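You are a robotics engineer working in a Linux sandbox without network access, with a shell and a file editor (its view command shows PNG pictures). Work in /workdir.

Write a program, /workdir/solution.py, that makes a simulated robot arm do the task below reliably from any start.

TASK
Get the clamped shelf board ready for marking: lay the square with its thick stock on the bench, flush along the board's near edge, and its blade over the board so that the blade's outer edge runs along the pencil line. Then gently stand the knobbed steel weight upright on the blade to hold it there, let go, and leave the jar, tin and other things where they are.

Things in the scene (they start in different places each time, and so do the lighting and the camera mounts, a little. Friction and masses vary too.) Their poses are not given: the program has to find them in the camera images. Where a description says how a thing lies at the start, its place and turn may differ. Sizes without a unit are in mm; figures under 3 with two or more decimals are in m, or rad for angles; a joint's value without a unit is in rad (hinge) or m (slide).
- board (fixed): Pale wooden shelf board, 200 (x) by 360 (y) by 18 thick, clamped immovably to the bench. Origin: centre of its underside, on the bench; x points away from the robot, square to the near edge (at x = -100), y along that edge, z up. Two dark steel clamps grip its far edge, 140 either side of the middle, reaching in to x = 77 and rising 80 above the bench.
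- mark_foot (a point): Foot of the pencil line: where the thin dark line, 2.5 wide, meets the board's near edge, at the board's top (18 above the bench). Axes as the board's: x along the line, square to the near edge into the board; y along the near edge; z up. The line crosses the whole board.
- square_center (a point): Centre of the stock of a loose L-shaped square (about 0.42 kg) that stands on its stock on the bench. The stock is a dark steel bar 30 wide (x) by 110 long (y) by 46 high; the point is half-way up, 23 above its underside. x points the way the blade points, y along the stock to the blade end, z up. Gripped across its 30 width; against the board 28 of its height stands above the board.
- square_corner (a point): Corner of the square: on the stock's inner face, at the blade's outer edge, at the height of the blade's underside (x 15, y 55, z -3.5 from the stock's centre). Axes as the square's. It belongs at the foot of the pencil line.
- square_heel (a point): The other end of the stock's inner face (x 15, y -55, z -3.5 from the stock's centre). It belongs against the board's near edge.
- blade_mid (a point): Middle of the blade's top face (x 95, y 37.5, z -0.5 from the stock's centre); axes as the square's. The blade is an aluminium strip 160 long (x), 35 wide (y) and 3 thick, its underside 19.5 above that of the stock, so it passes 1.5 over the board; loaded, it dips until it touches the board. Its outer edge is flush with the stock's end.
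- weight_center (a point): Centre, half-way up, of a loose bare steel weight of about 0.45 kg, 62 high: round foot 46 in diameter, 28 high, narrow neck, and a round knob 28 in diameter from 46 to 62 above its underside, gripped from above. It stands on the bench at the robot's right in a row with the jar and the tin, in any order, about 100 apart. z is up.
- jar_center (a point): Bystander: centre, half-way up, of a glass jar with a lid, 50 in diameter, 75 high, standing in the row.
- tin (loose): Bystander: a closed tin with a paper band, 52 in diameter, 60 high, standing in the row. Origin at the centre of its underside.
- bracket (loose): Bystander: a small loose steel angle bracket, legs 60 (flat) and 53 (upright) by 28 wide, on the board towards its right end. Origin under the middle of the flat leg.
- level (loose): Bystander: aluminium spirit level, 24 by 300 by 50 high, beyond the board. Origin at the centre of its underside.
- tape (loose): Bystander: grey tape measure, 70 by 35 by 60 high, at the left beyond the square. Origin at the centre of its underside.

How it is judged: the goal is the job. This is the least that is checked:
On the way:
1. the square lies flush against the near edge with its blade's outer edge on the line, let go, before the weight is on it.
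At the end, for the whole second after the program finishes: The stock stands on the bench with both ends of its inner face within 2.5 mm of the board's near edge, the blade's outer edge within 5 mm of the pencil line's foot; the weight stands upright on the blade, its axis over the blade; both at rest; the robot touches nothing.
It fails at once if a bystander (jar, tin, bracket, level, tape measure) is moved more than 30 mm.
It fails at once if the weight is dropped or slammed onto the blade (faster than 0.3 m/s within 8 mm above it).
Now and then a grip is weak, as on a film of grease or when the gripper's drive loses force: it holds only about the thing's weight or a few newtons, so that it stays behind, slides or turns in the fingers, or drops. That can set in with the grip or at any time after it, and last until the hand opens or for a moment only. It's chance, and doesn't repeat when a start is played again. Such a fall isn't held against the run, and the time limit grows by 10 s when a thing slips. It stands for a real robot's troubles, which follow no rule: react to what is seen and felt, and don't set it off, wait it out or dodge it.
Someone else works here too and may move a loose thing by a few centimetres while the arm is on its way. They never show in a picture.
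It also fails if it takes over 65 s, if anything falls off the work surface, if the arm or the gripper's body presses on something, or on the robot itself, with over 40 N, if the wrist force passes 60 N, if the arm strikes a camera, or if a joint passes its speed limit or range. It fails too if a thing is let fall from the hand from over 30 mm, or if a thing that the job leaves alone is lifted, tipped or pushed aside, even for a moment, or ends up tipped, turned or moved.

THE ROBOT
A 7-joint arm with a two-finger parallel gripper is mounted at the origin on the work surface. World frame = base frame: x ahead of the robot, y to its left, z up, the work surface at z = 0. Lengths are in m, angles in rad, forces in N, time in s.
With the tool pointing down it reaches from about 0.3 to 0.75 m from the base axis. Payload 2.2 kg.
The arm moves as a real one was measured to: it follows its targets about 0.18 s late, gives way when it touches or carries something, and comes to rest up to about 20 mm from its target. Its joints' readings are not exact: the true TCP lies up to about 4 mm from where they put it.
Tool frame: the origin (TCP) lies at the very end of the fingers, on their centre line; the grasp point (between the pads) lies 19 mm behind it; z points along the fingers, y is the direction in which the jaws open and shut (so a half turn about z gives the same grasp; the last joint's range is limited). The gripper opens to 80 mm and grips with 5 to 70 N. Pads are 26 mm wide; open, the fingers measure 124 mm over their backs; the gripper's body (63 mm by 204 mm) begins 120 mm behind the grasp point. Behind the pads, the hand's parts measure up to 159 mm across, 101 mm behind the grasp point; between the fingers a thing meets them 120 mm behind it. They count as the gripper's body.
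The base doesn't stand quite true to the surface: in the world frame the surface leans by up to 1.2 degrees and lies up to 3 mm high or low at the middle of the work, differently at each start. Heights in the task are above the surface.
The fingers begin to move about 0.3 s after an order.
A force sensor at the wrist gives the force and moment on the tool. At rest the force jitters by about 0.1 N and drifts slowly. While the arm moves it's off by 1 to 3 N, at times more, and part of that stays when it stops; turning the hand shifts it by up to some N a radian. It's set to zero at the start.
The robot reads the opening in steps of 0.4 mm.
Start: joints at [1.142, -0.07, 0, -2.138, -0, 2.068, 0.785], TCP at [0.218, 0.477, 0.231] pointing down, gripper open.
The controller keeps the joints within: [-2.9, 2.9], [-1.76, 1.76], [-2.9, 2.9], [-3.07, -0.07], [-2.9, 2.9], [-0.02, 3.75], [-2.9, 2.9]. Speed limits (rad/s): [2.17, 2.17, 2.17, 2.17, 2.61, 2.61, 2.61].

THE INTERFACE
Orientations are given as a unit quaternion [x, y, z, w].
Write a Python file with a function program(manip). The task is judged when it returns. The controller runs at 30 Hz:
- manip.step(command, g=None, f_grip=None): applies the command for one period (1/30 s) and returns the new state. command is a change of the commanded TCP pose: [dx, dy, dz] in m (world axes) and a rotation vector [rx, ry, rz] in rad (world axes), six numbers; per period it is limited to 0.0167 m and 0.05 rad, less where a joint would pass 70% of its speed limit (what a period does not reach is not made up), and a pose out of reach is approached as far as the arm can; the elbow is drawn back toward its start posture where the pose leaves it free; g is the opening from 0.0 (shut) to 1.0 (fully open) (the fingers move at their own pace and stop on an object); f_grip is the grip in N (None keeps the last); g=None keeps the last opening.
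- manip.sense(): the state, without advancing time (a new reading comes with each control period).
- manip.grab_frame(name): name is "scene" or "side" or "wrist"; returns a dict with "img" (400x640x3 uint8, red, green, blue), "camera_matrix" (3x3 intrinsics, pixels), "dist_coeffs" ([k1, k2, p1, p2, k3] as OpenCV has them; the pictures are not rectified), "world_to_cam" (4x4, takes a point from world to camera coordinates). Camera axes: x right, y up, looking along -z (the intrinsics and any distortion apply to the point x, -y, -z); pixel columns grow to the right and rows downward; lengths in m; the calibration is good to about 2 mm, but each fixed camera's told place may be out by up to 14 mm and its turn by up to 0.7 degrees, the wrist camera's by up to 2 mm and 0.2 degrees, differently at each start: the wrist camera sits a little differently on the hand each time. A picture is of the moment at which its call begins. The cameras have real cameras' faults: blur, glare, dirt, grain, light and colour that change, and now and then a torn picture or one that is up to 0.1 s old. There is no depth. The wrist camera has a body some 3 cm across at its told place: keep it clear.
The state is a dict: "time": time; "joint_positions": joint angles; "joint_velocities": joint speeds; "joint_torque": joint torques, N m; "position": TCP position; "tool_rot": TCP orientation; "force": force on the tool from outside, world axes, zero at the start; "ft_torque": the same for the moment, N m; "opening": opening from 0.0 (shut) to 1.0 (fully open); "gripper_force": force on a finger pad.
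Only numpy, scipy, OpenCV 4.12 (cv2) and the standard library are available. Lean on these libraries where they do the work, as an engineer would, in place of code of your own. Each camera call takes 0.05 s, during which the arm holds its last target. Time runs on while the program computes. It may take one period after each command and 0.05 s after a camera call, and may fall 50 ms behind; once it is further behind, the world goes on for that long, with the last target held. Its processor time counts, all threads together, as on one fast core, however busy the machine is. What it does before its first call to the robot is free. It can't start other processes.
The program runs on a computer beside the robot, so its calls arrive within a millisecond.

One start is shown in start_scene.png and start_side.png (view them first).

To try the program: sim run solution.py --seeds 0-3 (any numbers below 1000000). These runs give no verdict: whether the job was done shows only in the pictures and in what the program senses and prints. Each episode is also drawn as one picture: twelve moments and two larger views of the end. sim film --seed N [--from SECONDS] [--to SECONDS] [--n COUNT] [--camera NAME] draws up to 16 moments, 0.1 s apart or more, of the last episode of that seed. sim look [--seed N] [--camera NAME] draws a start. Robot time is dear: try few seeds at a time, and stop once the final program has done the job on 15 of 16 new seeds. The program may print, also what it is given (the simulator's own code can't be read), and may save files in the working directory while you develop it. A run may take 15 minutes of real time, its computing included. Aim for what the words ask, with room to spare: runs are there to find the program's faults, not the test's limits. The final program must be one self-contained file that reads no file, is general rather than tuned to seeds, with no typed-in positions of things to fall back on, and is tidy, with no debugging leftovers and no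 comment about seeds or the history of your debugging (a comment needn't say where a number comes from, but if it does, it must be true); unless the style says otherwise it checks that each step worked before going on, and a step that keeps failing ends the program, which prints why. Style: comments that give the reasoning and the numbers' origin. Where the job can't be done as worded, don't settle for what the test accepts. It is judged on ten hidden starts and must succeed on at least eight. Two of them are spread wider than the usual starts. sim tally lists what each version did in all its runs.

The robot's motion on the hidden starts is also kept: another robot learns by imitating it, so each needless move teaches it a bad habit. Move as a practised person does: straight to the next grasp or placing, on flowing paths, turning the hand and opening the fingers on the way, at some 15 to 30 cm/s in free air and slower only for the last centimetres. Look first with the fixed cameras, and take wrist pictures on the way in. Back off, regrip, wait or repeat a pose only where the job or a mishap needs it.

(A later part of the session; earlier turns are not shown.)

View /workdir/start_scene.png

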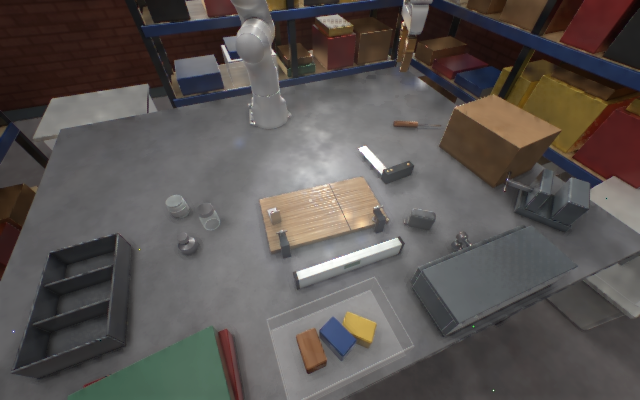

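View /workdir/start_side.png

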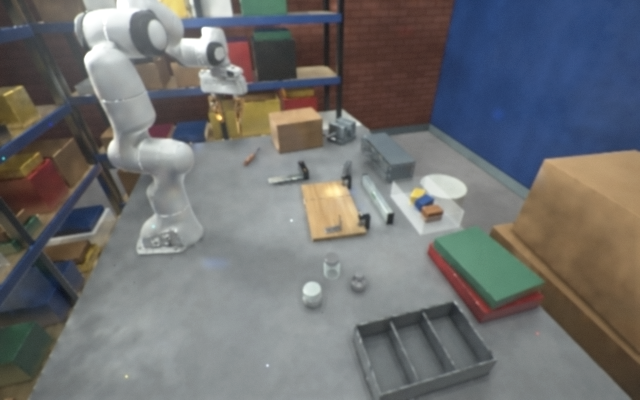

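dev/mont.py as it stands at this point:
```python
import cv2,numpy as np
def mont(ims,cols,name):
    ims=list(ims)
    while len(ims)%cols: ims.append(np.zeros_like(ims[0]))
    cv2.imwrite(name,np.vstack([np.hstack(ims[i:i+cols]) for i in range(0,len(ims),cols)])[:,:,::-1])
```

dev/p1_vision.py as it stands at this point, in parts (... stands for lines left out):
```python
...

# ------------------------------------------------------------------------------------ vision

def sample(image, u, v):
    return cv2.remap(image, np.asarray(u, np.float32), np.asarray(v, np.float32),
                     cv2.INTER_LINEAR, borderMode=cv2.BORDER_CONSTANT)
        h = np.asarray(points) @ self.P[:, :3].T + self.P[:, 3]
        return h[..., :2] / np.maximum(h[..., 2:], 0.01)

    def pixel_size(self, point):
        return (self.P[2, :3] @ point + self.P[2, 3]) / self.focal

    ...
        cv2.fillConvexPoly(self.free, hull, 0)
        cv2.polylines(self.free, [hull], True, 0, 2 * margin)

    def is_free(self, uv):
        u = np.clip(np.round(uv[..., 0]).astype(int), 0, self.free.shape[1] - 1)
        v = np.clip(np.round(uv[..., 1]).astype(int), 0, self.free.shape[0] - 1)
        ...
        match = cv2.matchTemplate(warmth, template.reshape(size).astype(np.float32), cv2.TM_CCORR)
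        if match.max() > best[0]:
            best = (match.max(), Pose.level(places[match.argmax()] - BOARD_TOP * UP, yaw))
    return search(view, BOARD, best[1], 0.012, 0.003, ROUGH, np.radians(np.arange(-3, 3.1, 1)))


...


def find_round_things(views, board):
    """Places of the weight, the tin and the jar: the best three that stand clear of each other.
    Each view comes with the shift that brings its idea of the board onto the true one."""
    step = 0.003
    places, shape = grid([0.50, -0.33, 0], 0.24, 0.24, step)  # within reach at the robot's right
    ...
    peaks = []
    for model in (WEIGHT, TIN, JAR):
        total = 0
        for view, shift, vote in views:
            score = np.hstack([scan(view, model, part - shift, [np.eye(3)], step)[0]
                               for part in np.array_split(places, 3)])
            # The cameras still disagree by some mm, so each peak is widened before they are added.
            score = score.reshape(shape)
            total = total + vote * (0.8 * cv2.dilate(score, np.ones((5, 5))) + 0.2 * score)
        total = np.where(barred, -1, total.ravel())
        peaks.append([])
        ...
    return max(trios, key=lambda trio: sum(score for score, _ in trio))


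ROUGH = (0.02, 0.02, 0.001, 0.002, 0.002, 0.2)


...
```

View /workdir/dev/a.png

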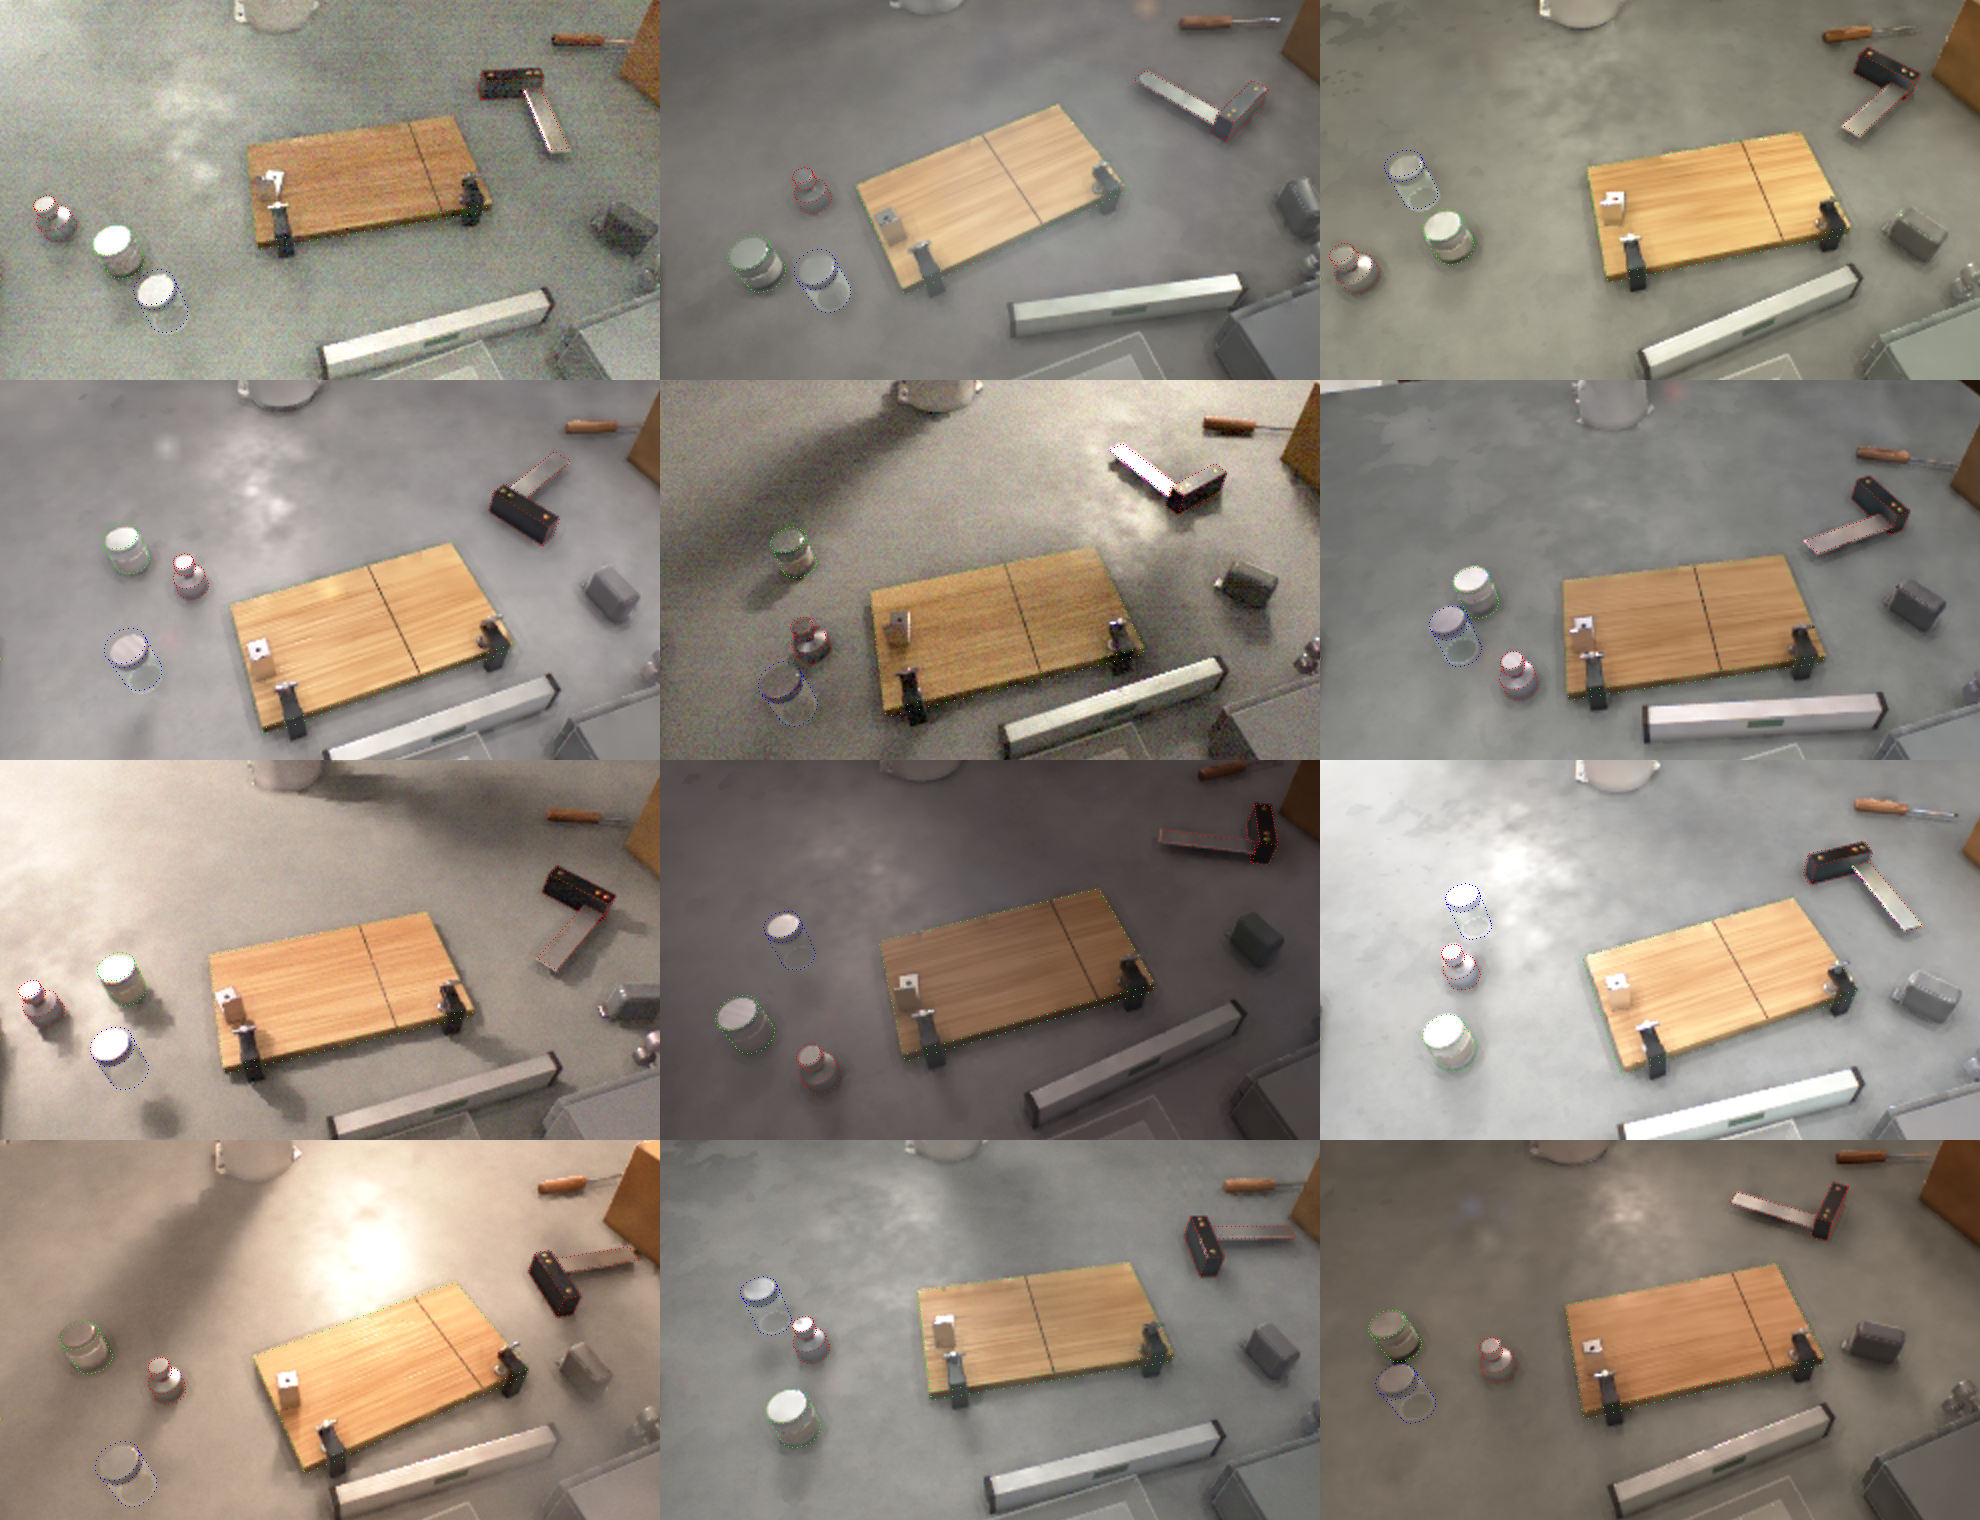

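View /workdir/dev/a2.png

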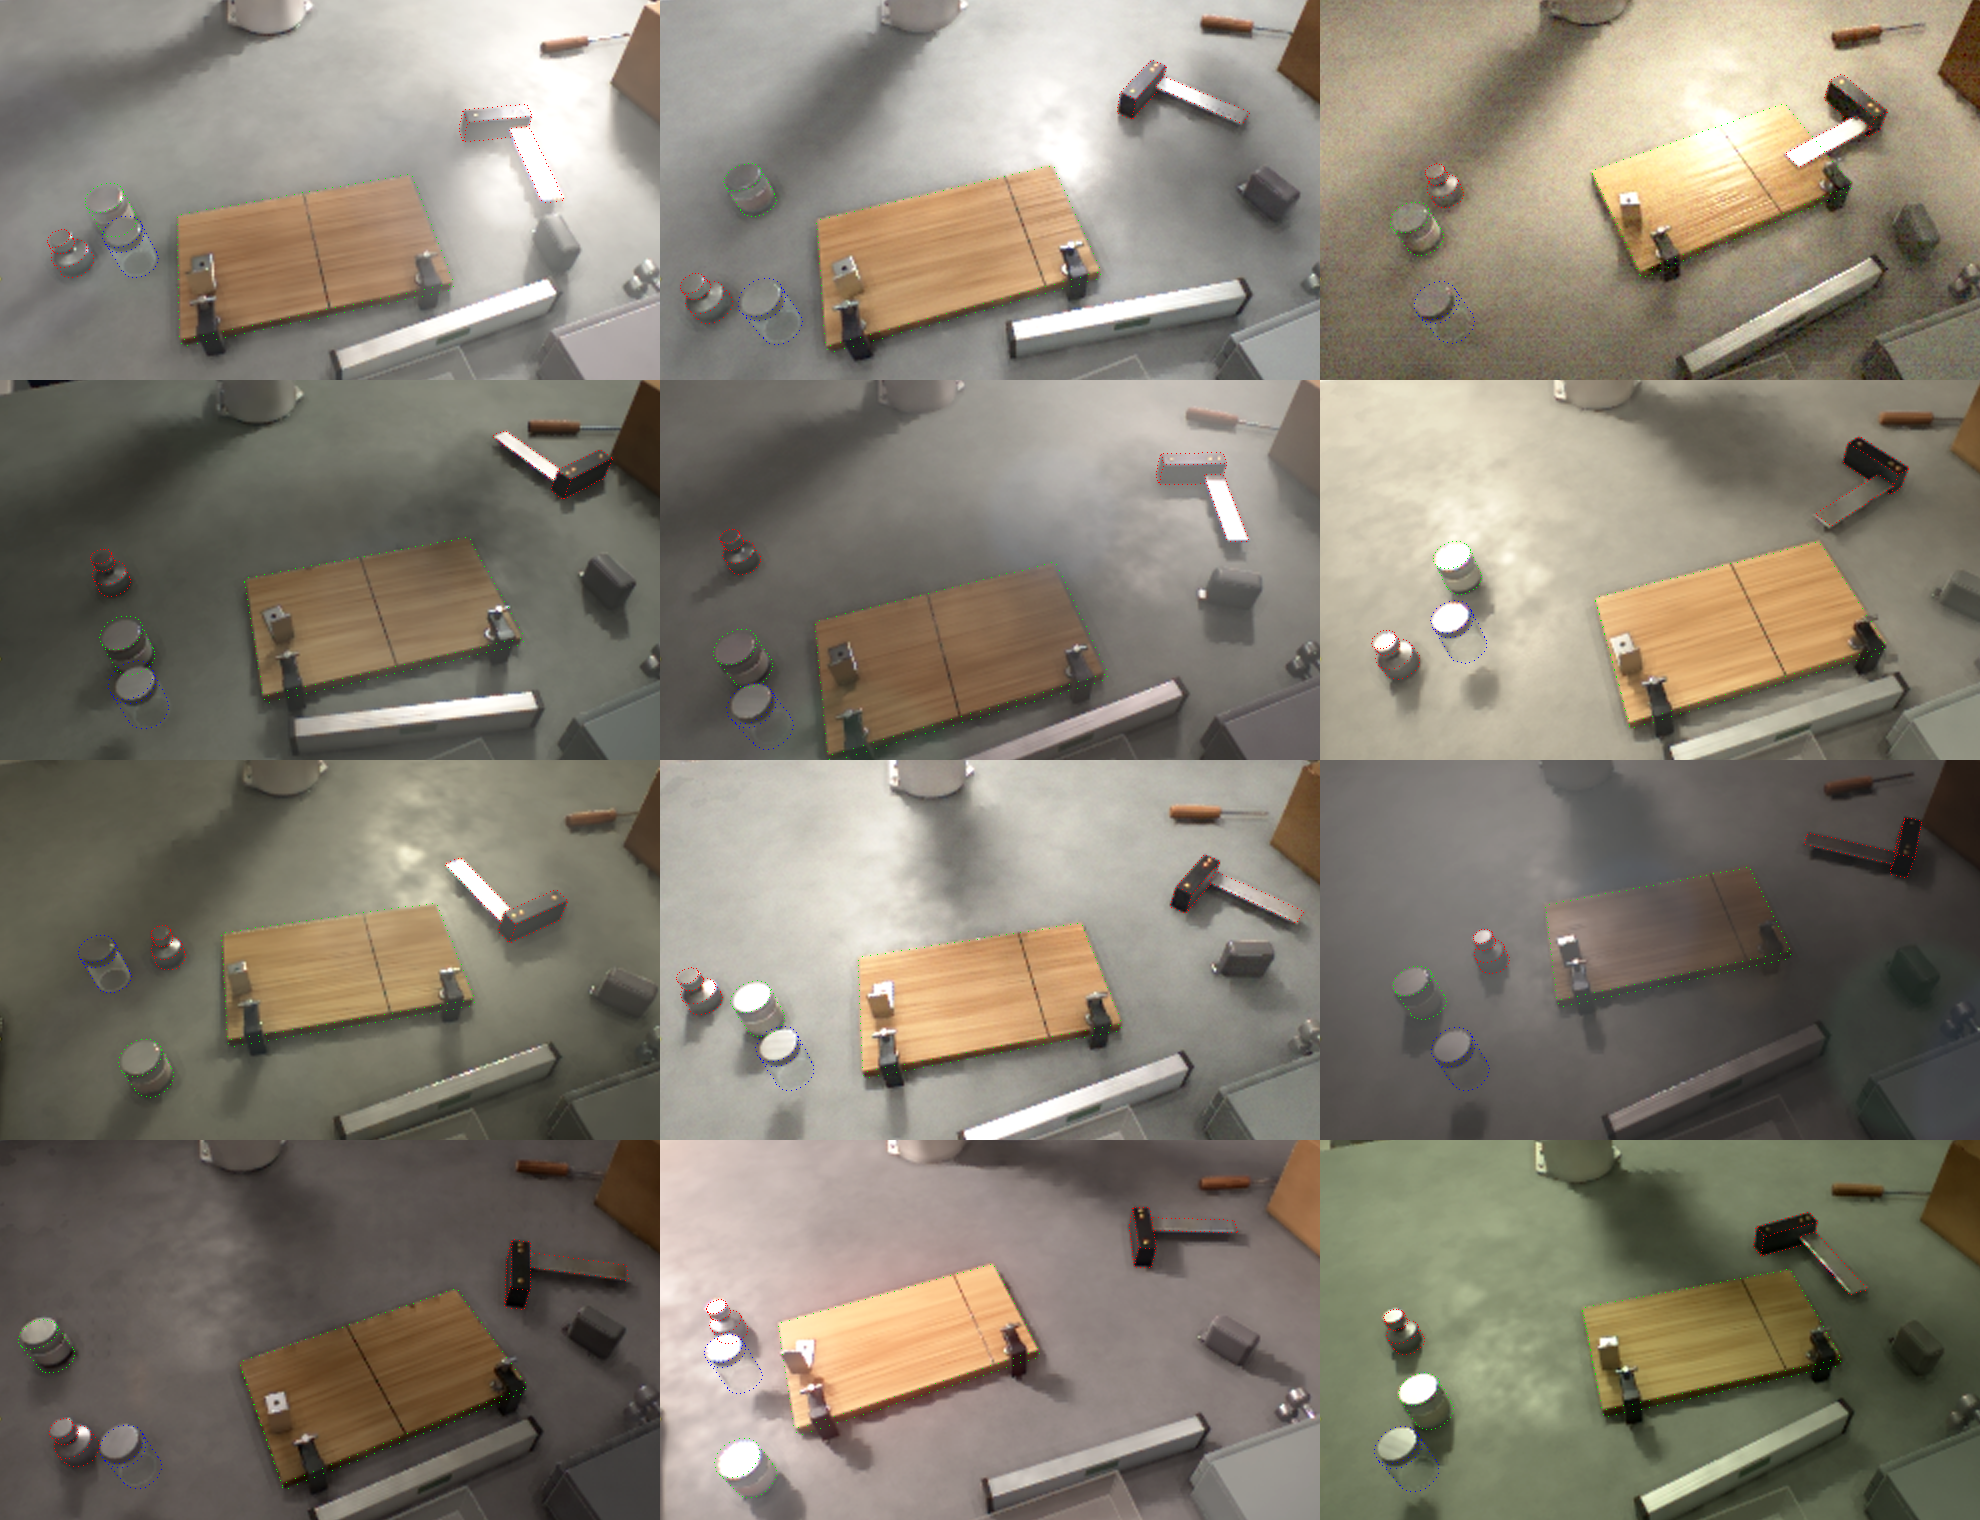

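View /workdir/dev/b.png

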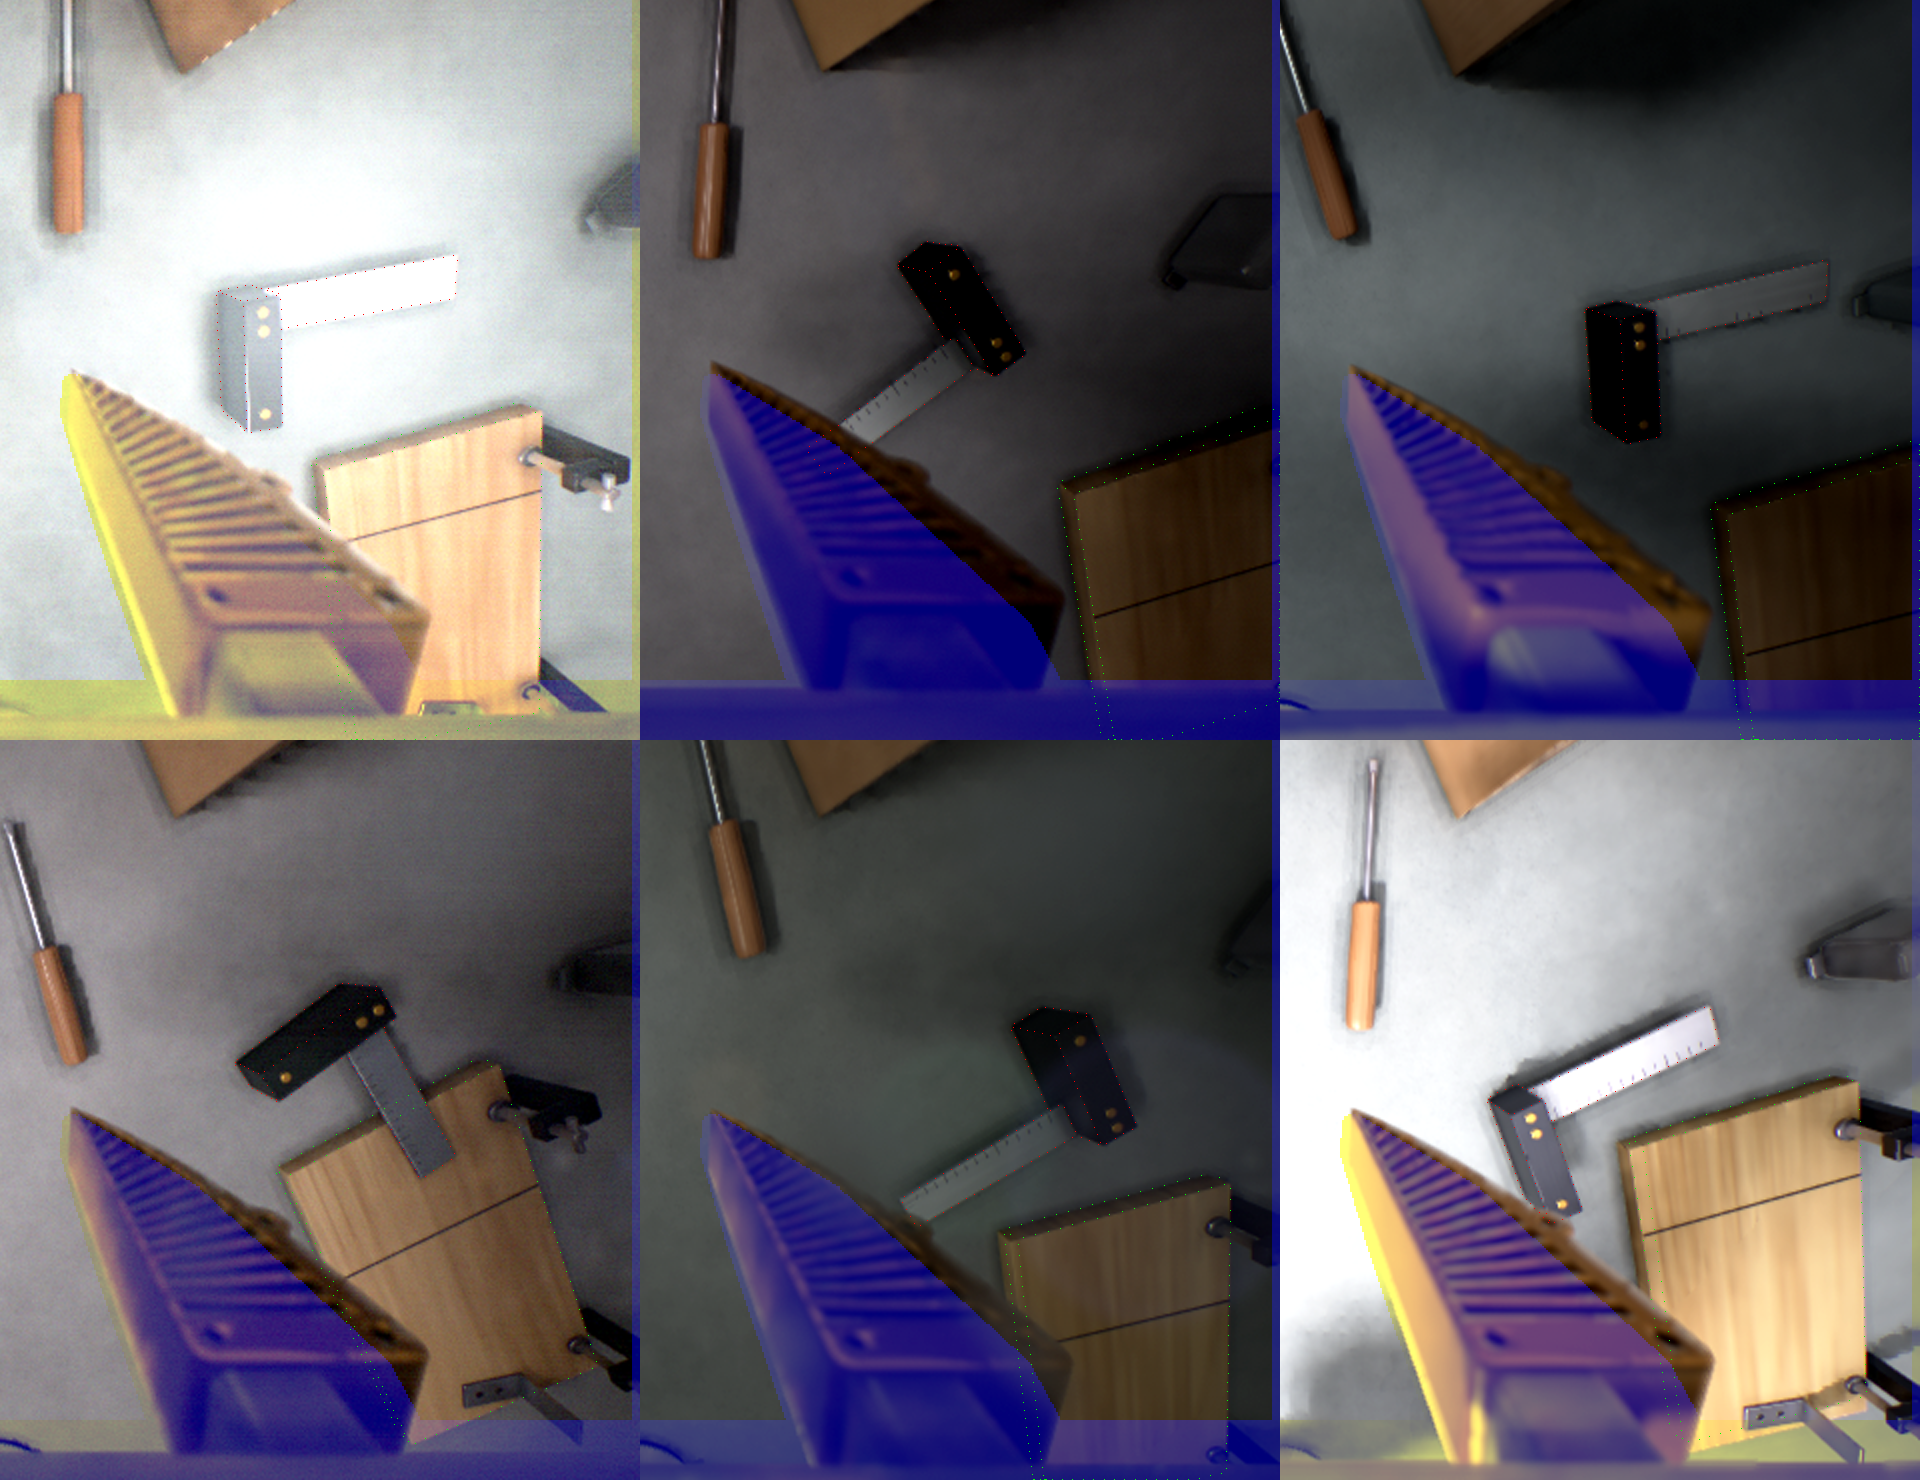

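```bash
cd /workdir/dev; python3 - <<'E'
s=open('p1_vision.py').read()
s=s[:s.index('ROUGH = (0.02')]
s=s.replace('''    def pixel_size(''','''    def shift(self, offset):
        """Correct the camera's told place, and with it the place of all it sees."""
        self.P[:, 3] -= self.P[:, :3] @ offset
        self.eye = self.eye + offset

    def pixel_size(''')
s=s.replace('''    def is_free(''','''    def cover_model(self, model, pose, margin=3):
        for solid in model:
            self.cover(pose(solid.corners), margin)

    def cover_hand(self, tool, opening):
        for side in (-1, 1):
            self.cover(tool([(k * x, side * (opening / 2 + y), z) for x, y, z in FINGER for k in (-1, 1)]))
        self.free[HAND_BODY_ROW:] = 0

    def is_free(''')
s=s.replace('''def sample(image''','''# A finger's outline in the tool frame (half width, distance out from the pad, z), and the row
# where the hand's body enters the wrist picture: both measured in wrist pictures.
FINGER = [(0.012, 0, 0.001), (0.012, 0.002, 0.001), (0.014, 0.026, -0.062),
          (0.015, 0, -0.122), (0.015, 0.034, -0.120), (0.005, 0, -0.15), (0.005, 0.034, -0.15)]
HAND_BODY_ROW = 370

# How far a pose may be off when a fit begins: x, y, z, and turns about x, y, z.
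ROUGH = (0.02, 0.02, 0.002, 0.002, 0.002, 0.2)  # fixed camera: too coarse to tell height or lean
STANDING = (0.02, 0.02, 0.004, 0.012, 0.012, 0.1)  # wrist camera: the bench leans up to 0.02
LOOSE = (0.02, 0.02, 0.01, 0.1, 0.1, 0.1)  # a thing that may hang or lie askew


def sample(image''')
s=s.replace("search(view, BOARD, best[1], 0.012, 0.003, ROUGH, np.radians(np.arange(-3, 3.1, 1)))","search(view, BOARD, best[1], 0.012, 0.003, STANDING, np.radians(np.arange(-3, 3.1, 1)))")
s=s.replace('''stand clear of each other.
    Each view comes with the shift that brings its idea of the board onto the true one."""''','''stand clear of each other."""''')
s=s.replace("for view, shift, vote in views","for view in views").replace("part - shift","part").replace("vote * (0.8 * cv2.dilate(score, np.ones((5, 5))) + 0.2 * score)","(0.8 * cv2.dilate(score, np.ones((5, 5))) + 0.2 * score) / len(views)")
open('p1_vision.py','w').write(s)
E
cat > p2_motion.py <<'E'
class Track:
    """Running estimate of a standing thing's pose from wrist pictures."""

    def __init__(self, model, pose, half, step, yaws, least_score):
        self.model, self.pose = model, pose
        self.half, self.step, self.yaws, self.least_score = half, step, yaws, least_score
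        self.sightings = []
        self.steady = False

    def update(self, view):
        guess = Pose.level(self.pose.p, self.pose.yaw)
        found = search(view, self.model, guess, self.half, self.step, STANDING, self.yaws)
        self.steady = False
        if found.score < self.least_score or found.shown < 0.3:
            return None
        # A stale or torn picture is an outlier that the median of three drops, while a thing
        # that has really been moved wins the median with its second picture.
        self.sightings = self.sightings[-2:] + [found.pose]
        recent = self.sightings if len(self.sightings) == 3 else [found.pose]
        yaw = found.pose.yaw + np.median([wrap(s.yaw - found.pose.yaw) for s in recent])
        self.pose = Pose.level(np.median([s.p for s in recent], axis=0), yaw)
        self.steady = any(np.linalg.norm(s.p - found.pose.p) < 0.006 for s in self.sightings[:-1])
        return found


# ------------------------------------------------------------------------------------ motion

PERIOD = 1 / 30
LAG = 0.18
FULL_OPENING = 0.080
SPEED = 0.21  # mean speed of a free stroke; its peak is 1.5 times that
TURN_SPEED = 0.92  # likewise, so that the peak stays under the 1.5 rad/s limit on commands
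DOWNWARD = np.diag([1.0, -1.0, -1.0])  # the tool pointing down, at yaw 0


class Arm:
    """Moves the downward tool, as (x, y, z, yaw), by smooth strokes that overlap and add up.
    Lift, carry, descent and corrections thus blend into one path without stops."""

    def __init__(self, manip):
        self.manip = manip
        self.state = manip.sense()
        self.sent = self.tool
        self.ref = np.r_[self.tool.p, self.tool.yaw]
        self.trail = [(self.time, self.ref)]
        self.strokes = []  # [displacement, duration, time run so far]
        self.trim = np.zeros(6)  # added to the command to make up for sag and joint friction
        self.trim_axes = np.eye(6)
        self.forces = [np.array(self.state["force"])]
        self.jaws = (None, None)

    @property
    def time(self):
        return self.state["time"]

    @property
    def tool(self):
        return Pose(Rotation.from_quat(self.state["tool_rot"]).as_matrix(), np.array(self.state["position"]))

    @property
    def here(self):
        tool = self.tool
        return np.r_[tool.p, self.ref[3] + wrap(tool.yaw - self.ref[3])]

    @property
    def opening(self):
        return self.state["opening"] * FULL_OPENING

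    def force(self, periods=3):
        return np.mean(self.forces[-periods:], axis=0)

    @staticmethod
    def progress(run, duration):
        u = min(max(run / duration, 0.0), 1.0)
        return u * u * (3 - 2 * u)

    @property
    def goal(self):
        """Where the strokes under way will end."""
        return self.ref + sum(d * (1 - self.progress(run, span)) for d, span, run in self.strokes)

    @property
    def time_left(self):
        return max([span - run for _, span, run in self.strokes], default=0.0)

    def head_for(self, duration, xy=None, z=None, yaw=None, delay=0.0):
        """Add the stroke that takes the given coordinates of the goal to new values."""
        goal = self.goal
        new = np.r_[goal[:2] if xy is None else xy[:2], goal[2] if z is None else z,
                    goal[3] if yaw is None else yaw]
        self.strokes.append([new - goal, duration, -delay])

    def travel_time(self, xy, yaw):
        goal = self.goal
        return max(np.linalg.norm(xy[:2] - goal[:2]) / SPEED, abs(yaw - goal[3]) / TURN_SPEED, 0.4)

    def brake(self):
        """Give up the strokes under way, easing out of the present speed."""
        speed = sum((d * (self.progress(run + PERIOD, span) - self.progress(run, span)) / PERIOD
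                     for d, span, run in self.strokes), np.zeros(4))
        self.strokes = [[speed * 0.4 / 1.5, 0.4, 0.2]]  # the second half of a stroke

    def set_jaws(self, opening, force=None):
        self.jaws = (opening / FULL_OPENING, force)

    def lean_on(self, *normals):
        """Stop trimming along these directions (and in turn): there the contact sets the pose."""
        self.trim_axes = np.eye(6)
        for normal in normals:
            self.trim_axes[:3, :3] -= np.outer(normal, normal)
            self.trim_axes[3:, 3:] = 0

    def update_trim(self):
        """Integrate the gap between the tool and where it was told to be one lag ago. Along a
        fast motion that gap is mostly uncertain lag, so there it is left out."""
        times, refs = zip(*self.trail)
        due, later = (np.array([np.interp(t, times, x) for x in np.transpose(refs)])
                      for t in (self.time - LAG, self.time - LAG + 0.1))
        speed = (later - due) / 0.1
        tool = self.tool
        gap = np.r_[due[:3] - tool.p, Rotation.from_matrix(turn(due[3]) @ DOWNWARD @ tool.R.T).as_rotvec()]
        gap[:3] -= speed[:3] * (speed[:3] @ gap[:3]) / (speed[:3] @ speed[:3] + 0.015 ** 2)
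        gap[5] /= 1 + (speed[3] / 0.1) ** 2
        limit = np.repeat([0.025, 0.07], 3)
        self.trim = np.clip(self.trim + 2.5 * PERIOD * self.trim_axes @ gap, -limit, limit)

    def step(self, creep=0.0):
        """One control period, with `creep` (a velocity) added to the strokes."""
        self.ref = self.ref + np.r_[np.broadcast_to(creep, 3) * PERIOD, 0]
        for stroke in self.strokes:
            d, span, run = stroke
            self.ref = self.ref + d * (self.progress(run + PERIOD, span) - self.progress(run, span))
            stroke[2] += PERIOD
        self.strokes = [s for s in self.strokes if s[2] < s[1]]
        self.update_trim()
        wanted = Rotation.from_rotvec(self.trim[3:]).as_matrix() @ turn(self.ref[3]) @ DOWNWARD
        shift = self.ref[:3] + self.trim[:3] - self.sent.p
        spin = Rotation.from_matrix(wanted @ self.sent.R.T).as_rotvec()
        shift *= min(1, 0.0165 / (np.linalg.norm(shift) + 1e-12))  # the controller's limits
        spin *= min(1, 0.0495 / (np.linalg.norm(spin) + 1e-12))
        self.sent = Pose(Rotation.from_rotvec(spin).as_matrix() @ self.sent.R, self.sent.p + shift)
        self.state = self.manip.step(np.r_[shift, spin].tolist(), *self.jaws)
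        self.trail = self.trail[-14:] + [(self.time, self.ref)]
        self.forces = self.forces[-29:] + [np.array(self.state["force"])]

    def run(self, seconds, until=lambda: False):
        """Go on for that long, or until the condition holds, which is then reported."""
        for _ in range(round(seconds / PERIOD)):
            if until():
                return True
            self.step()
        return until()

    def look(self):
        """A wrist picture, and the tool's pose at its moment."""
        self.state = self.manip.sense()
        view = View(self.manip.grab_frame("wrist"))
        view.cover_hand(self.tool, self.opening)
        return view, self.tool


def wrist_room(xy, yaw):
    """Angle left to the last joint's limit (2.9) with the tool down at that place and yaw.
    As the start pose shows, that joint then stands at 0.785 + bearing - yaw."""
    return 2.9 - abs(0.785 + np.arctan2(xy[1], xy[0]) - yaw)


E
cat > p3_task.py <<'E'
# -------------------------------------------------------------------------------------- task

# Fingertips 25 mm above the stock's underside clear the 18 mm board and leave 21 mm on the pads.
# 3 mm toward the blade is about the square's balance point, and the pads still miss the blade.
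SQUARE_GRIP = np.array([0.0, 0.003, 0.025])
WEIGHT_GRIP = np.array([0.0, 0.0, 0.036])  # puts the grasp point on the knob, tips 8 above the foot
STOCK_WIDTH, KNOB_WIDTH = 0.030, 0.028
APPROACH_OPENING = 0.060  # 15 mm to spare on each side, yet slim beside the jar and the tin
GRIP_FORCE = 40.0
CLEAR_HEIGHT = 0.097  # what travels passes this high: over the clamps (80), jar (75), bracket (71)
STAND_OFF = 0.008  # the stock lands this far from the board, twice the arm's position error
LOOK_EVERY = 0.3
TRIES = 4


class Mishap(Exception):
    """A step did not work, but may on another try."""


class GiveUp(Exception):
    """The job can't go on."""


class Job:
    def __init__(self, manip):
        self.manip = manip
        self.arm = Arm(manip)
        self.board = self.square = self.weight = None
        self.line_y = 0.0
        self.line_readings = []
        self.bystanders = []
        self.held = None  # (model, pose in the tool frame) while something is in the hand
        self.last_look = -np.inf

    # ---- looking

    def survey(self):
        """Find everything before moving. The fixed cameras' told places are out by up to 14 mm,
        so each is shifted until it sees the board where the wrist camera does."""
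        for _ in range(TRIES):
            scene, side = (View(self.manip.grab_frame(name)) for name in ("scene", "side"))
            wrist, _ = self.arm.look()
            board = find_board(scene)
            self.line_y, darkness = find_line(scene, board.pose)
            if board.score < 0.3 or darkness < 0.03:
                continue
            self.board = Track(BOARD, board.pose, 0.033, 0.003, np.radians([-1.5, 0, 1.5]), 0.42)
            self.watch_board(wrist)
            self.align(scene, side)

            # The wrist camera settles which of the scene camera's candidates is the square.
            candidates = find_square(scene, np.array([0.42, 0.33, 0]), 0.24, self.board.pose)[:3]
            checks = [search(wrist, SQUARE, c.pose, 0.024, 0.004, STANDING, np.radians([-3, 0, 3]), 1)
                      for c in candidates]
            square, check = max(zip(candidates, checks), key=lambda x: x[0].score + x[1].score * x[1].shown)
            (score, weight), *others = find_round_things((scene, side), self.board.pose)
            if max(square.score, check.score * check.shown) < 0.45 or score < 0.18:
                continue
            self.track_square(check.pose if check.score * check.shown > 0.4 else square.pose)
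            self.track_weight(weight)
            self.bystanders = [place for _, place in others]
            return
        raise GiveUp("the cameras don't show the board, its line, the square and the weight")

    def align(self, *views):
        for view in views:
            found = search(view, BOARD, self.board.pose, 0.04, 0.004, STANDING, np.radians([-1.5, 0, 1.5]))
            if found.score > 0.3:
                view.shift(self.board.pose.p - found.pose.p)

    # Loose things are sought widely in every picture, since someone may have moved them.
    def track_square(self, pose):
        self.square = Track(SQUARE, pose, 0.064, 0.004, np.radians(np.arange(-28, 29, 4)), 0.5)

    def track_weight(self, place):
        self.weight = Track(WEIGHT, Pose.level(place), 0.066, 0.002, (0.0,), 0.35)

    def look(self):
        self.last_look = self.arm.time
        return self.arm.look()

    def look_due(self):
        return self.arm.time - self.last_look > LOOK_EVERY

    def watch_board(self, view):
        """Update the board and its line. Returns the line's foot as this picture alone has it."""
        found = self.board.update(view)
        if not found:
            return None
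        line_y, darkness = find_line(view, found.pose, self.line_y, 0.016)
        if darkness > 0.07:
            self.line_readings.append(line_y)
            self.line_y = np.median(self.line_readings[-5:])
        return found.pose * Pose.level((-BOARD_HALF_X, self.line_y, 0))

    def seat(self):
        """The square's pose when its corner is at the line's foot and its stock is flush."""
        return self.board.pose * Pose.level((-BOARD_HALF_X - STOCK_HALF_X, self.line_y - STOCK_HALF_Y, 0))

    def seating_error(self, view, square):
        """Gaps from corner and heel to the board's edge, and the corner's offset along that edge.
        Square and board come from the same picture, so the camera's own errors cancel."""
        view.cover_model(SQUARE, square, 2)
        foot = self.watch_board(view)
        if foot is None:
            return None
        corner, heel = (foot.inv() * square)([(STOCK_HALF_X, y, BOARD_TOP) for y in (STOCK_HALF_Y, -STOCK_HALF_Y)])
        return np.array([-corner[0], -heel[0], corner[1]])

    # ---- picking up

    def approach(self, track, grip, choose_yaw, watch):
        """Flow to the grip point of a tracked thing, steering by wrist pictures. The hand sinks
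        below the clear height only while it is over a thing that has just been seen at rest."""
        arm = self.arm
        point, yaw = track.pose(grip), choose_yaw()
        hover = track.pose.p[2] + CLEAR_HEIGHT
        travel = arm.travel_time(point, yaw)
        rise = hover - arm.here[2]
        if rise > 0.01 and np.linalg.norm(point[:2] - arm.here[:2]) > 0.02:
            arm.head_for(max(rise / 0.15, 0.3), z=hover)
            arm.head_for(travel, xy=point, yaw=yaw, delay=0.5 * rise / 0.15)
        else:
            travel = max(travel, abs(rise) / SPEED)
            arm.head_for(travel, xy=point, yaw=yaw)
            arm.head_for(travel + 0.2, z=hover)
        deadline = arm.time + 1.3 * arm.time_left + 4.0
        sinking, baseline = False, 0.0
        while arm.time < deadline:
            arm.step()
            gap = np.r_[point, yaw] - arm.here
            off = np.linalg.norm(gap[:2])
            if arm.here[2] > hover - 0.04:
                arm.set_jaws(APPROACH_OPENING, GRIP_FORCE)
            if sinking and arm.force()[2] - baseline > 8:
                arm.brake()
                raise Mishap("the fingers met something on the way down")
            if sinking and abs(gap[2]) < 0.006 and off < 0.003:
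                return
            if self.look_due() and off < 0.25 and not (sinking and gap[2] > -0.012):
                watch(self.look()[0])
                point, yaw = track.pose(grip), choose_yaw()
                jump = np.linalg.norm(point[:2] - arm.goal[:2])
                if sinking and jump > 0.010:
                    sinking = False
                    arm.brake()
                    arm.head_for(0.5, z=hover)
                span = max(arm.travel_time(point, yaw), 0 if sinking else arm.time_left - 0.2)
                arm.head_for(span, xy=point, yaw=yaw, z=point[2] if sinking else None)
            elif not sinking and track.steady and off < 0.030 and abs(gap[3]) < 0.25 \
                    and np.linalg.norm(arm.ref[:2] - point[:2]) < 0.008:
                sinking, baseline = True, arm.force(6)[2]
                arm.head_for(0.9, z=point[2])
        raise Mishap("the hand did not get onto it")

    def grip(self, track, width):
        arm = self.arm
        arm.set_jaws(0.0, GRIP_FORCE)
        firm = arm.run(1.5, lambda: arm.state["gripper_force"] > 0.7 * GRIP_FORCE and arm.opening < width + 0.004)
        if not firm or arm.opening < width - 0.008:
            found = f"{arm.opening * 1000:.0f} mm, {arm.state['gripper_force']:.0f} N"
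            self.release()
            raise Mishap(f"no firm grip ({found})")
        self.held = (track.model, arm.tool.inv() * track.pose)

    # ---- carrying and setting down

    def check_hold(self):
        if self.arm.opening < 0.018:  # the jaws run shut as soon as the thing is out of them
            raise Mishap("it slipped out of the fingers")

    def watch_hold(self, view, tool):
        """Follow the held thing's pose in the hand."""
        model, in_hand = self.held
        found = fit(view, model, tool * in_hand, (0.004, 0.004, 0.004, 0.03, 0.03, 0.03), 6.0)
        if found.score > 0.4:
            self.held = (model, tool.inv() * found.pose)
        return found

    def carry(self, target, yaw, lift, watch):
        """Take the held thing in one arc until it is over its target pose, and begin to lower it."""
        arm = self.arm

        def hand_goal():
            """Place and yaw of the hand that bring the held thing onto its target."""
            in_hand, pose = self.held[1], target()
            if self.held[0] is SQUARE:
                offset = wrap(pose.yaw - Pose(turn(yaw) @ DOWNWARD @ in_hand.R, pose.p).yaw)
            else:
                offset = 0.0
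            return pose.p - turn(yaw + offset) @ DOWNWARD @ in_hand.p, yaw + offset

        point, heading = hand_goal()
        rise = lift / 0.13
        arm.head_for(rise, z=max(arm.here[2] + lift, point[2] + lift - 0.02))
        arm.head_for(max(arm.travel_time(point, heading), 0.8), xy=point, yaw=heading, delay=0.65 * rise)
        deadline = arm.time + 1.3 * arm.time_left + 3.0
        self.last_look = arm.time + 0.6 * rise
        lowering = False
        while arm.time < deadline:
            arm.step()
            self.check_hold()
            if lowering and (arm.time_left < 0.25 or arm.force()[2] - baseline > 4.5):
                return point[2], baseline
            if self.look_due() and np.linalg.norm(point[:2] - arm.here[:2]) < 0.2:
                view, tool = self.look()
                self.watch_hold(view, tool)
                view.cover_model(self.held[0], tool * self.held[1])
                watch(view)
                point, heading = hand_goal()
                arm.head_for(max(arm.travel_time(point, heading), arm.time_left - 0.4), xy=point, yaw=heading)
            elif not lowering and np.linalg.norm(point[:2] - arm.ref[:2]) < 0.012 and abs(heading - arm.ref[3]) < 0.1:
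                lowering, baseline = True, arm.force(15)[2]
                arm.head_for(1.0, z=point[2] + 0.006)
                self.lowered_by = arm.time + 1.0
            if lowering and arm.time > self.lowered_by:
                return point[2], baseline
        raise Mishap("the hand did not get to the target")

    def touch_down(self, height, baseline):
        """Sink slowly until the support takes the load (4 N or so) off the wrist."""
        arm = self.arm
        while arm.force(2)[2] - baseline < 3.5:
            self.check_hold()
            if arm.ref[2] < height - 0.035:
                raise Mishap("nothing to stand it on")
            if arm.here[2] < height + 0.008:
                arm.lean_on(UP)
            arm.step(-0.022 * UP)
        arm.lean_on(UP)
        for stroke in arm.strokes:
            stroke[0][2] = 0
        arm.head_for(0.15, z=arm.ref[2] + 0.002)  # take back part of what the lag has stored up

    def release(self):
        arm = self.arm
        arm.set_jaws(APPROACH_OPENING)
        if not arm.run(1.5, lambda: arm.opening > 0.043):
            raise GiveUp("the fingers don't open")
        self.held = None
        arm.lean_on()

    # ---- the square

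    def square_yaws(self):
        """Hand yaws for gripping and for seating the square. Of the two ways round that the jaws
        fit the stock, take the one with the least turning that the last joint's range allows."""
        square, seat = self.square.pose, self.seat()
        options = []
        for quarter in (np.pi / 2, -np.pi / 2):
            end = seat.yaw + quarter
            for laps in (-1, 0, 1):
                start = square.yaw + quarter + 2 * np.pi * laps
                room = min(wrist_room(square.p, start) - 0.12, wrist_room(seat.p, end) - 0.03)
                # With the camera over the blade's end of the stock it sees the line best.
                cost = abs(start - self.arm.here[3]) + abs(end - start) + (quarter < 0) * 0.8
                options.append((cost + 50 * max(-room, 0), start, end))
        return min(options)[1:]

    def place_square(self):
        arm = self.arm
        start, end = self.square_yaws()
        quarter = start - self.square.pose.yaw

        def watch(view):
            if self.square.update(view):
                view.cover_model(SQUARE, self.square.pose)

        self.approach(self.square, SQUARE_GRIP, lambda: start + wrap(self.square.pose.yaw + quarter - start), watch)
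        self.grip(self.square, STOCK_WIDTH)
        # The blade, 19.5 mm up, is what swings over the clamps and the tape measure.
        height, baseline = self.carry(lambda: self.seat() * Pose.level((-STAND_OFF, 0, 0)), end,
                                      CLEAR_HEIGHT - 0.0195, self.watch_board)
        self.touch_down(height, baseline)
        self.slide_home()
        self.release()

    def slide_home(self):
        """Slide the stock against the board by feel, then along it if the picture asks for that."""
        arm = self.arm
        inward, along = self.seat().R.T[:2]
        arm.lean_on(UP, inward)
        baseline, start = arm.force() @ inward, arm.ref[:3] @ inward
        while baseline - arm.force(2) @ inward < 7.0:
            self.check_hold()
            if arm.ref[:3] @ inward - start > STAND_OFF + 0.035:
                raise Mishap("the stock did not meet the board")
            arm.step(0.03 * inward)
        for _ in range(3):
            view, tool = self.look()
            found = self.watch_hold(view, tool)
            error = self.seating_error(view, found.pose)
            print('seat', error, found.score)
            if error is None or abs(error[2]) < 0.0018:
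                break
            arm.head_for(0.3, xy=arm.goal[:3] - np.clip(error[2], -0.015, 0.015) * along)
            arm.run(0.6)
        self.square.pose = Pose.level(found.pose.p, found.pose.yaw)
        # Ease off the push while the fingers get ready to open, so the arm doesn't spring forward.
        arm.head_for(0.3, xy=arm.goal[:3] - 0.003 * inward)

    # ---- the weight

    def weight_yaw(self):
        """Hand yaw near the present one that keeps the fingers' backs away from the jar and tin."""
        place = self.weight.pose.p
        yaws = self.arm.goal[3] + np.radians(np.arange(-180, 181, 5))
        cost = np.abs(yaws - self.arm.goal[3])
        for other in self.bystanders:
            dx, dy = (other - place)[:2]
            across, along = np.abs(dx * np.cos(yaws) + dy * np.sin(yaws)), np.abs(dy * np.cos(yaws) - dx * np.sin(yaws))
            # The open fingers fill 26 by 100 mm at the jar's height; a neighbour's radius is 26.
            gap = np.hypot(np.maximum(across - 0.013, 0), np.maximum(along - 0.050, 0)) - 0.026
            cost += 100 * np.maximum(0.030 - gap, 0)
        cost += [100 * (min(wrist_room(p, yaw) for p in (place, self.seat().p)) < 0.15) for yaw in yaws]
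        return yaws[cost.argmin()]

    def place_weight(self):
        arm = self.arm

        def watch(view):
            for place in self.bystanders:
                view.cover_model(TIN, Pose.level(place), 1)
            self.weight.update(view)

        self.approach(self.weight, WEIGHT_GRIP, self.weight_yaw, watch)
        self.grip(self.weight, KNOB_WIDTH)

        def watch_square(view):
            found = self.square.update(view)
            if found:
                print('sq', self.seating_error(view, found.pose), found.score)

        self.track_square(self.square.pose)
        height, baseline = self.carry(lambda: Pose.level(self.square.pose(BLADE_MID)), arm.goal[3],
                                      CLEAR_HEIGHT, watch_square)
        self.touch_down(height, baseline)
        self.release()
        arm.head_for(0.7, z=arm.goal[2] + 0.07)
        arm.run(0.9)
        view, tool = self.look()
        w = search(view, WEIGHT, Pose.level(self.square.pose(BLADE_MID)), 0.03, 0.002, STANDING)
        view.cover_model(WEIGHT, w.pose)
        watch_square(view)
        print('final', w.score, self.square.pose.inv()(w.pose.p))


def program(manip):
    job = Job(manip)
    try:
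        job.survey()
        job.place_square()
        job.place_weight()
    except (Mishap, GiveUp) as reason:
        print(f"Stopped: {reason}")
E
cat > wrap.py <<'E'

# ---- dev wrapper
import pickle as _pk, time as _tm
_program=program
_L={'steps':[],'frames':[],'fits':[]}
_J=[]
class _Proxy:
    def __init__(s,m): s.m=m
    def sense(s): return s.m.sense()
    def step(s,c,g=None,f=None):
        if 'INJECT' in globals(): g,f=INJECT(_J[0],g,f)
        st=s.m.step(c,g,f); a=_J[0].arm; _L['steps'].append((st,a.ref.copy(),a.trim.copy(),g,c)); return st
    def grab_frame(s,n):
        st=s.m.sense(); f=s.m.grab_frame(n); _L['frames'].append((n,st,f)); return f
_i=Job.__init__
def _init(s,m): _J.append(s); _i(s,m)
Job.__init__=_init
def _rec(model,f,tag):
    nm=[k for k in('BOARD','SQUARE','WEIGHT','TIN','JAR') if globals()[k] is model][0]
    _L['fits'].append((len(_L['frames'])-1,nm,tag,f.pose.R,f.pose.p,f.score,f.shown))
_s=search
def search(view,model,*a,**k):
    f=_s(view,model,*a,**k); _rec(model,f,'s'); return f
_wh=Job.watch_hold
def _w(s,v,t):
    m=s.held[0]; f=_wh(s,v,t); _rec(m,f,'h'); return f
Job.watch_hold=_w
for _n in ('approach','grip','carry','touch_down','slide_home','release'):
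    def _mk(n,o):
        def f(s,*a,**k):
            _L.setdefault('ev',[]).append((s.arm.time,n)); return o(s,*a,**k)
        return f
    setattr(Job,_n,_mk(_n,getattr(Job,_n)))
def program(m):
    np.set_printoptions(precision=4,suppress=True)
    try: _program(_Proxy(m))
    finally:
        print(' '.join('%s@%.1f'%(n,t) for t,n in _L.get('ev',[])))
        for n in('scene','side'): _Proxy(m).grab_frame(n)
        _pk.dump(_L,open('dev/data/new_%d.pkl'%_tm.time_ns(),'wb'))
E
cat > run.sh <<'E'
#!/bin/bash
# usage: run.sh first last [inject file]
cd /workdir; cat dev/p1_vision.py dev/p2_motion.py dev/p3_task.py > solution.py
cat solution.py $3 dev/wrap.py > dev/logged.py
for s in $(seq $1 $2); do sim run dev/logged.py --seeds $s | grep -v '^1 run'; mv dev/data/new_*.pkl dev/data/r$s.pkl; done
E
chmod +x run.sh
cat > show.py <<'E'
import pickle,sys
sys.path.insert(0,'/workdir')
import solution as S
from solution import *
from mont import *
np.set_printoptions(precision=1,suppress=True,linewidth=220)
def load(s): return pickle.load(open(f'/workdir/dev/data/r{s}.pkl','rb'))
if __name__=='__main__':
  L=load(sys.argv[1]);mode=sys.argv[2];a=sys.argv[3:]
  if mode=='steps':
    t0,t1,k=float(a[0]),float(a[1]),int(a[2])
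    for st,ref,trim,g,c in [x for x in L['steps'] if t0<=x[0]['time']<=t1][::k]:
        R=Rotation.from_quat(st['tool_rot']).as_matrix()
        e=Rotation.from_matrix(R@(turn(ref[3])@DOWNWARD).T).as_rotvec(degrees=True)
        print('%.2f'%st['time'],np.array(st['position'])*1e3,'e',(st['position']-ref[:3])*1e3,e,'trim',trim[:3]*1e3,'F',np.array(st['force']),'o %.1f %.0f'%(st['opening']*80,st['gripper_force']))
  if mode=='fits':
    for i,nm,tag,R,p,sc,sh in L['fits']:
        st=L['frames'][i][1]
        if tag=='h':
            T=Pose(Rotation.from_quat(st['tool_rot']).as_matrix()@DOWNWARD,np.array(st['position'])).inv()*Pose(R,p);R,p=T.R,T.p
        print(i,'%.2f'%st['time'],np.array(st['position'])*1e3,nm,tag,p*1e3,Rotation.from_matrix(R).as_euler('xyz',degrees=True),'%.2f %.2f'%(sc,sh))
  if mode=='ims':
    ims=[]
    for i in map(int,a):
        n,st,f=L['frames'][i];v=View(f);im=f['img'].copy()
        for j,nm,tag,R,p,sc,sh in L['fits']:
            if j==i and n=='wrist':
                for u in v.project(visible_edges(getattr(S,nm),Pose(R,p),v.eye)[0]).round().astype(int):
                    if 0<=u[0]<640 and 0<=u[1]<400: im[u[1],u[0]]=(255,0,0) if nm!='BOARD' else (0,0,255)
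        cv2.putText(im,'%d t=%.1f'%(i,st['time']),(5,15),0,.5,(255,255,0));ims.append(im)
    mont(ims,min(3,len(ims)),'/workdir/dev/a.png')
E
./run.sh 3 3; python3 show.py 3 fits; python3 show.py 3 steps 0 30 4
```

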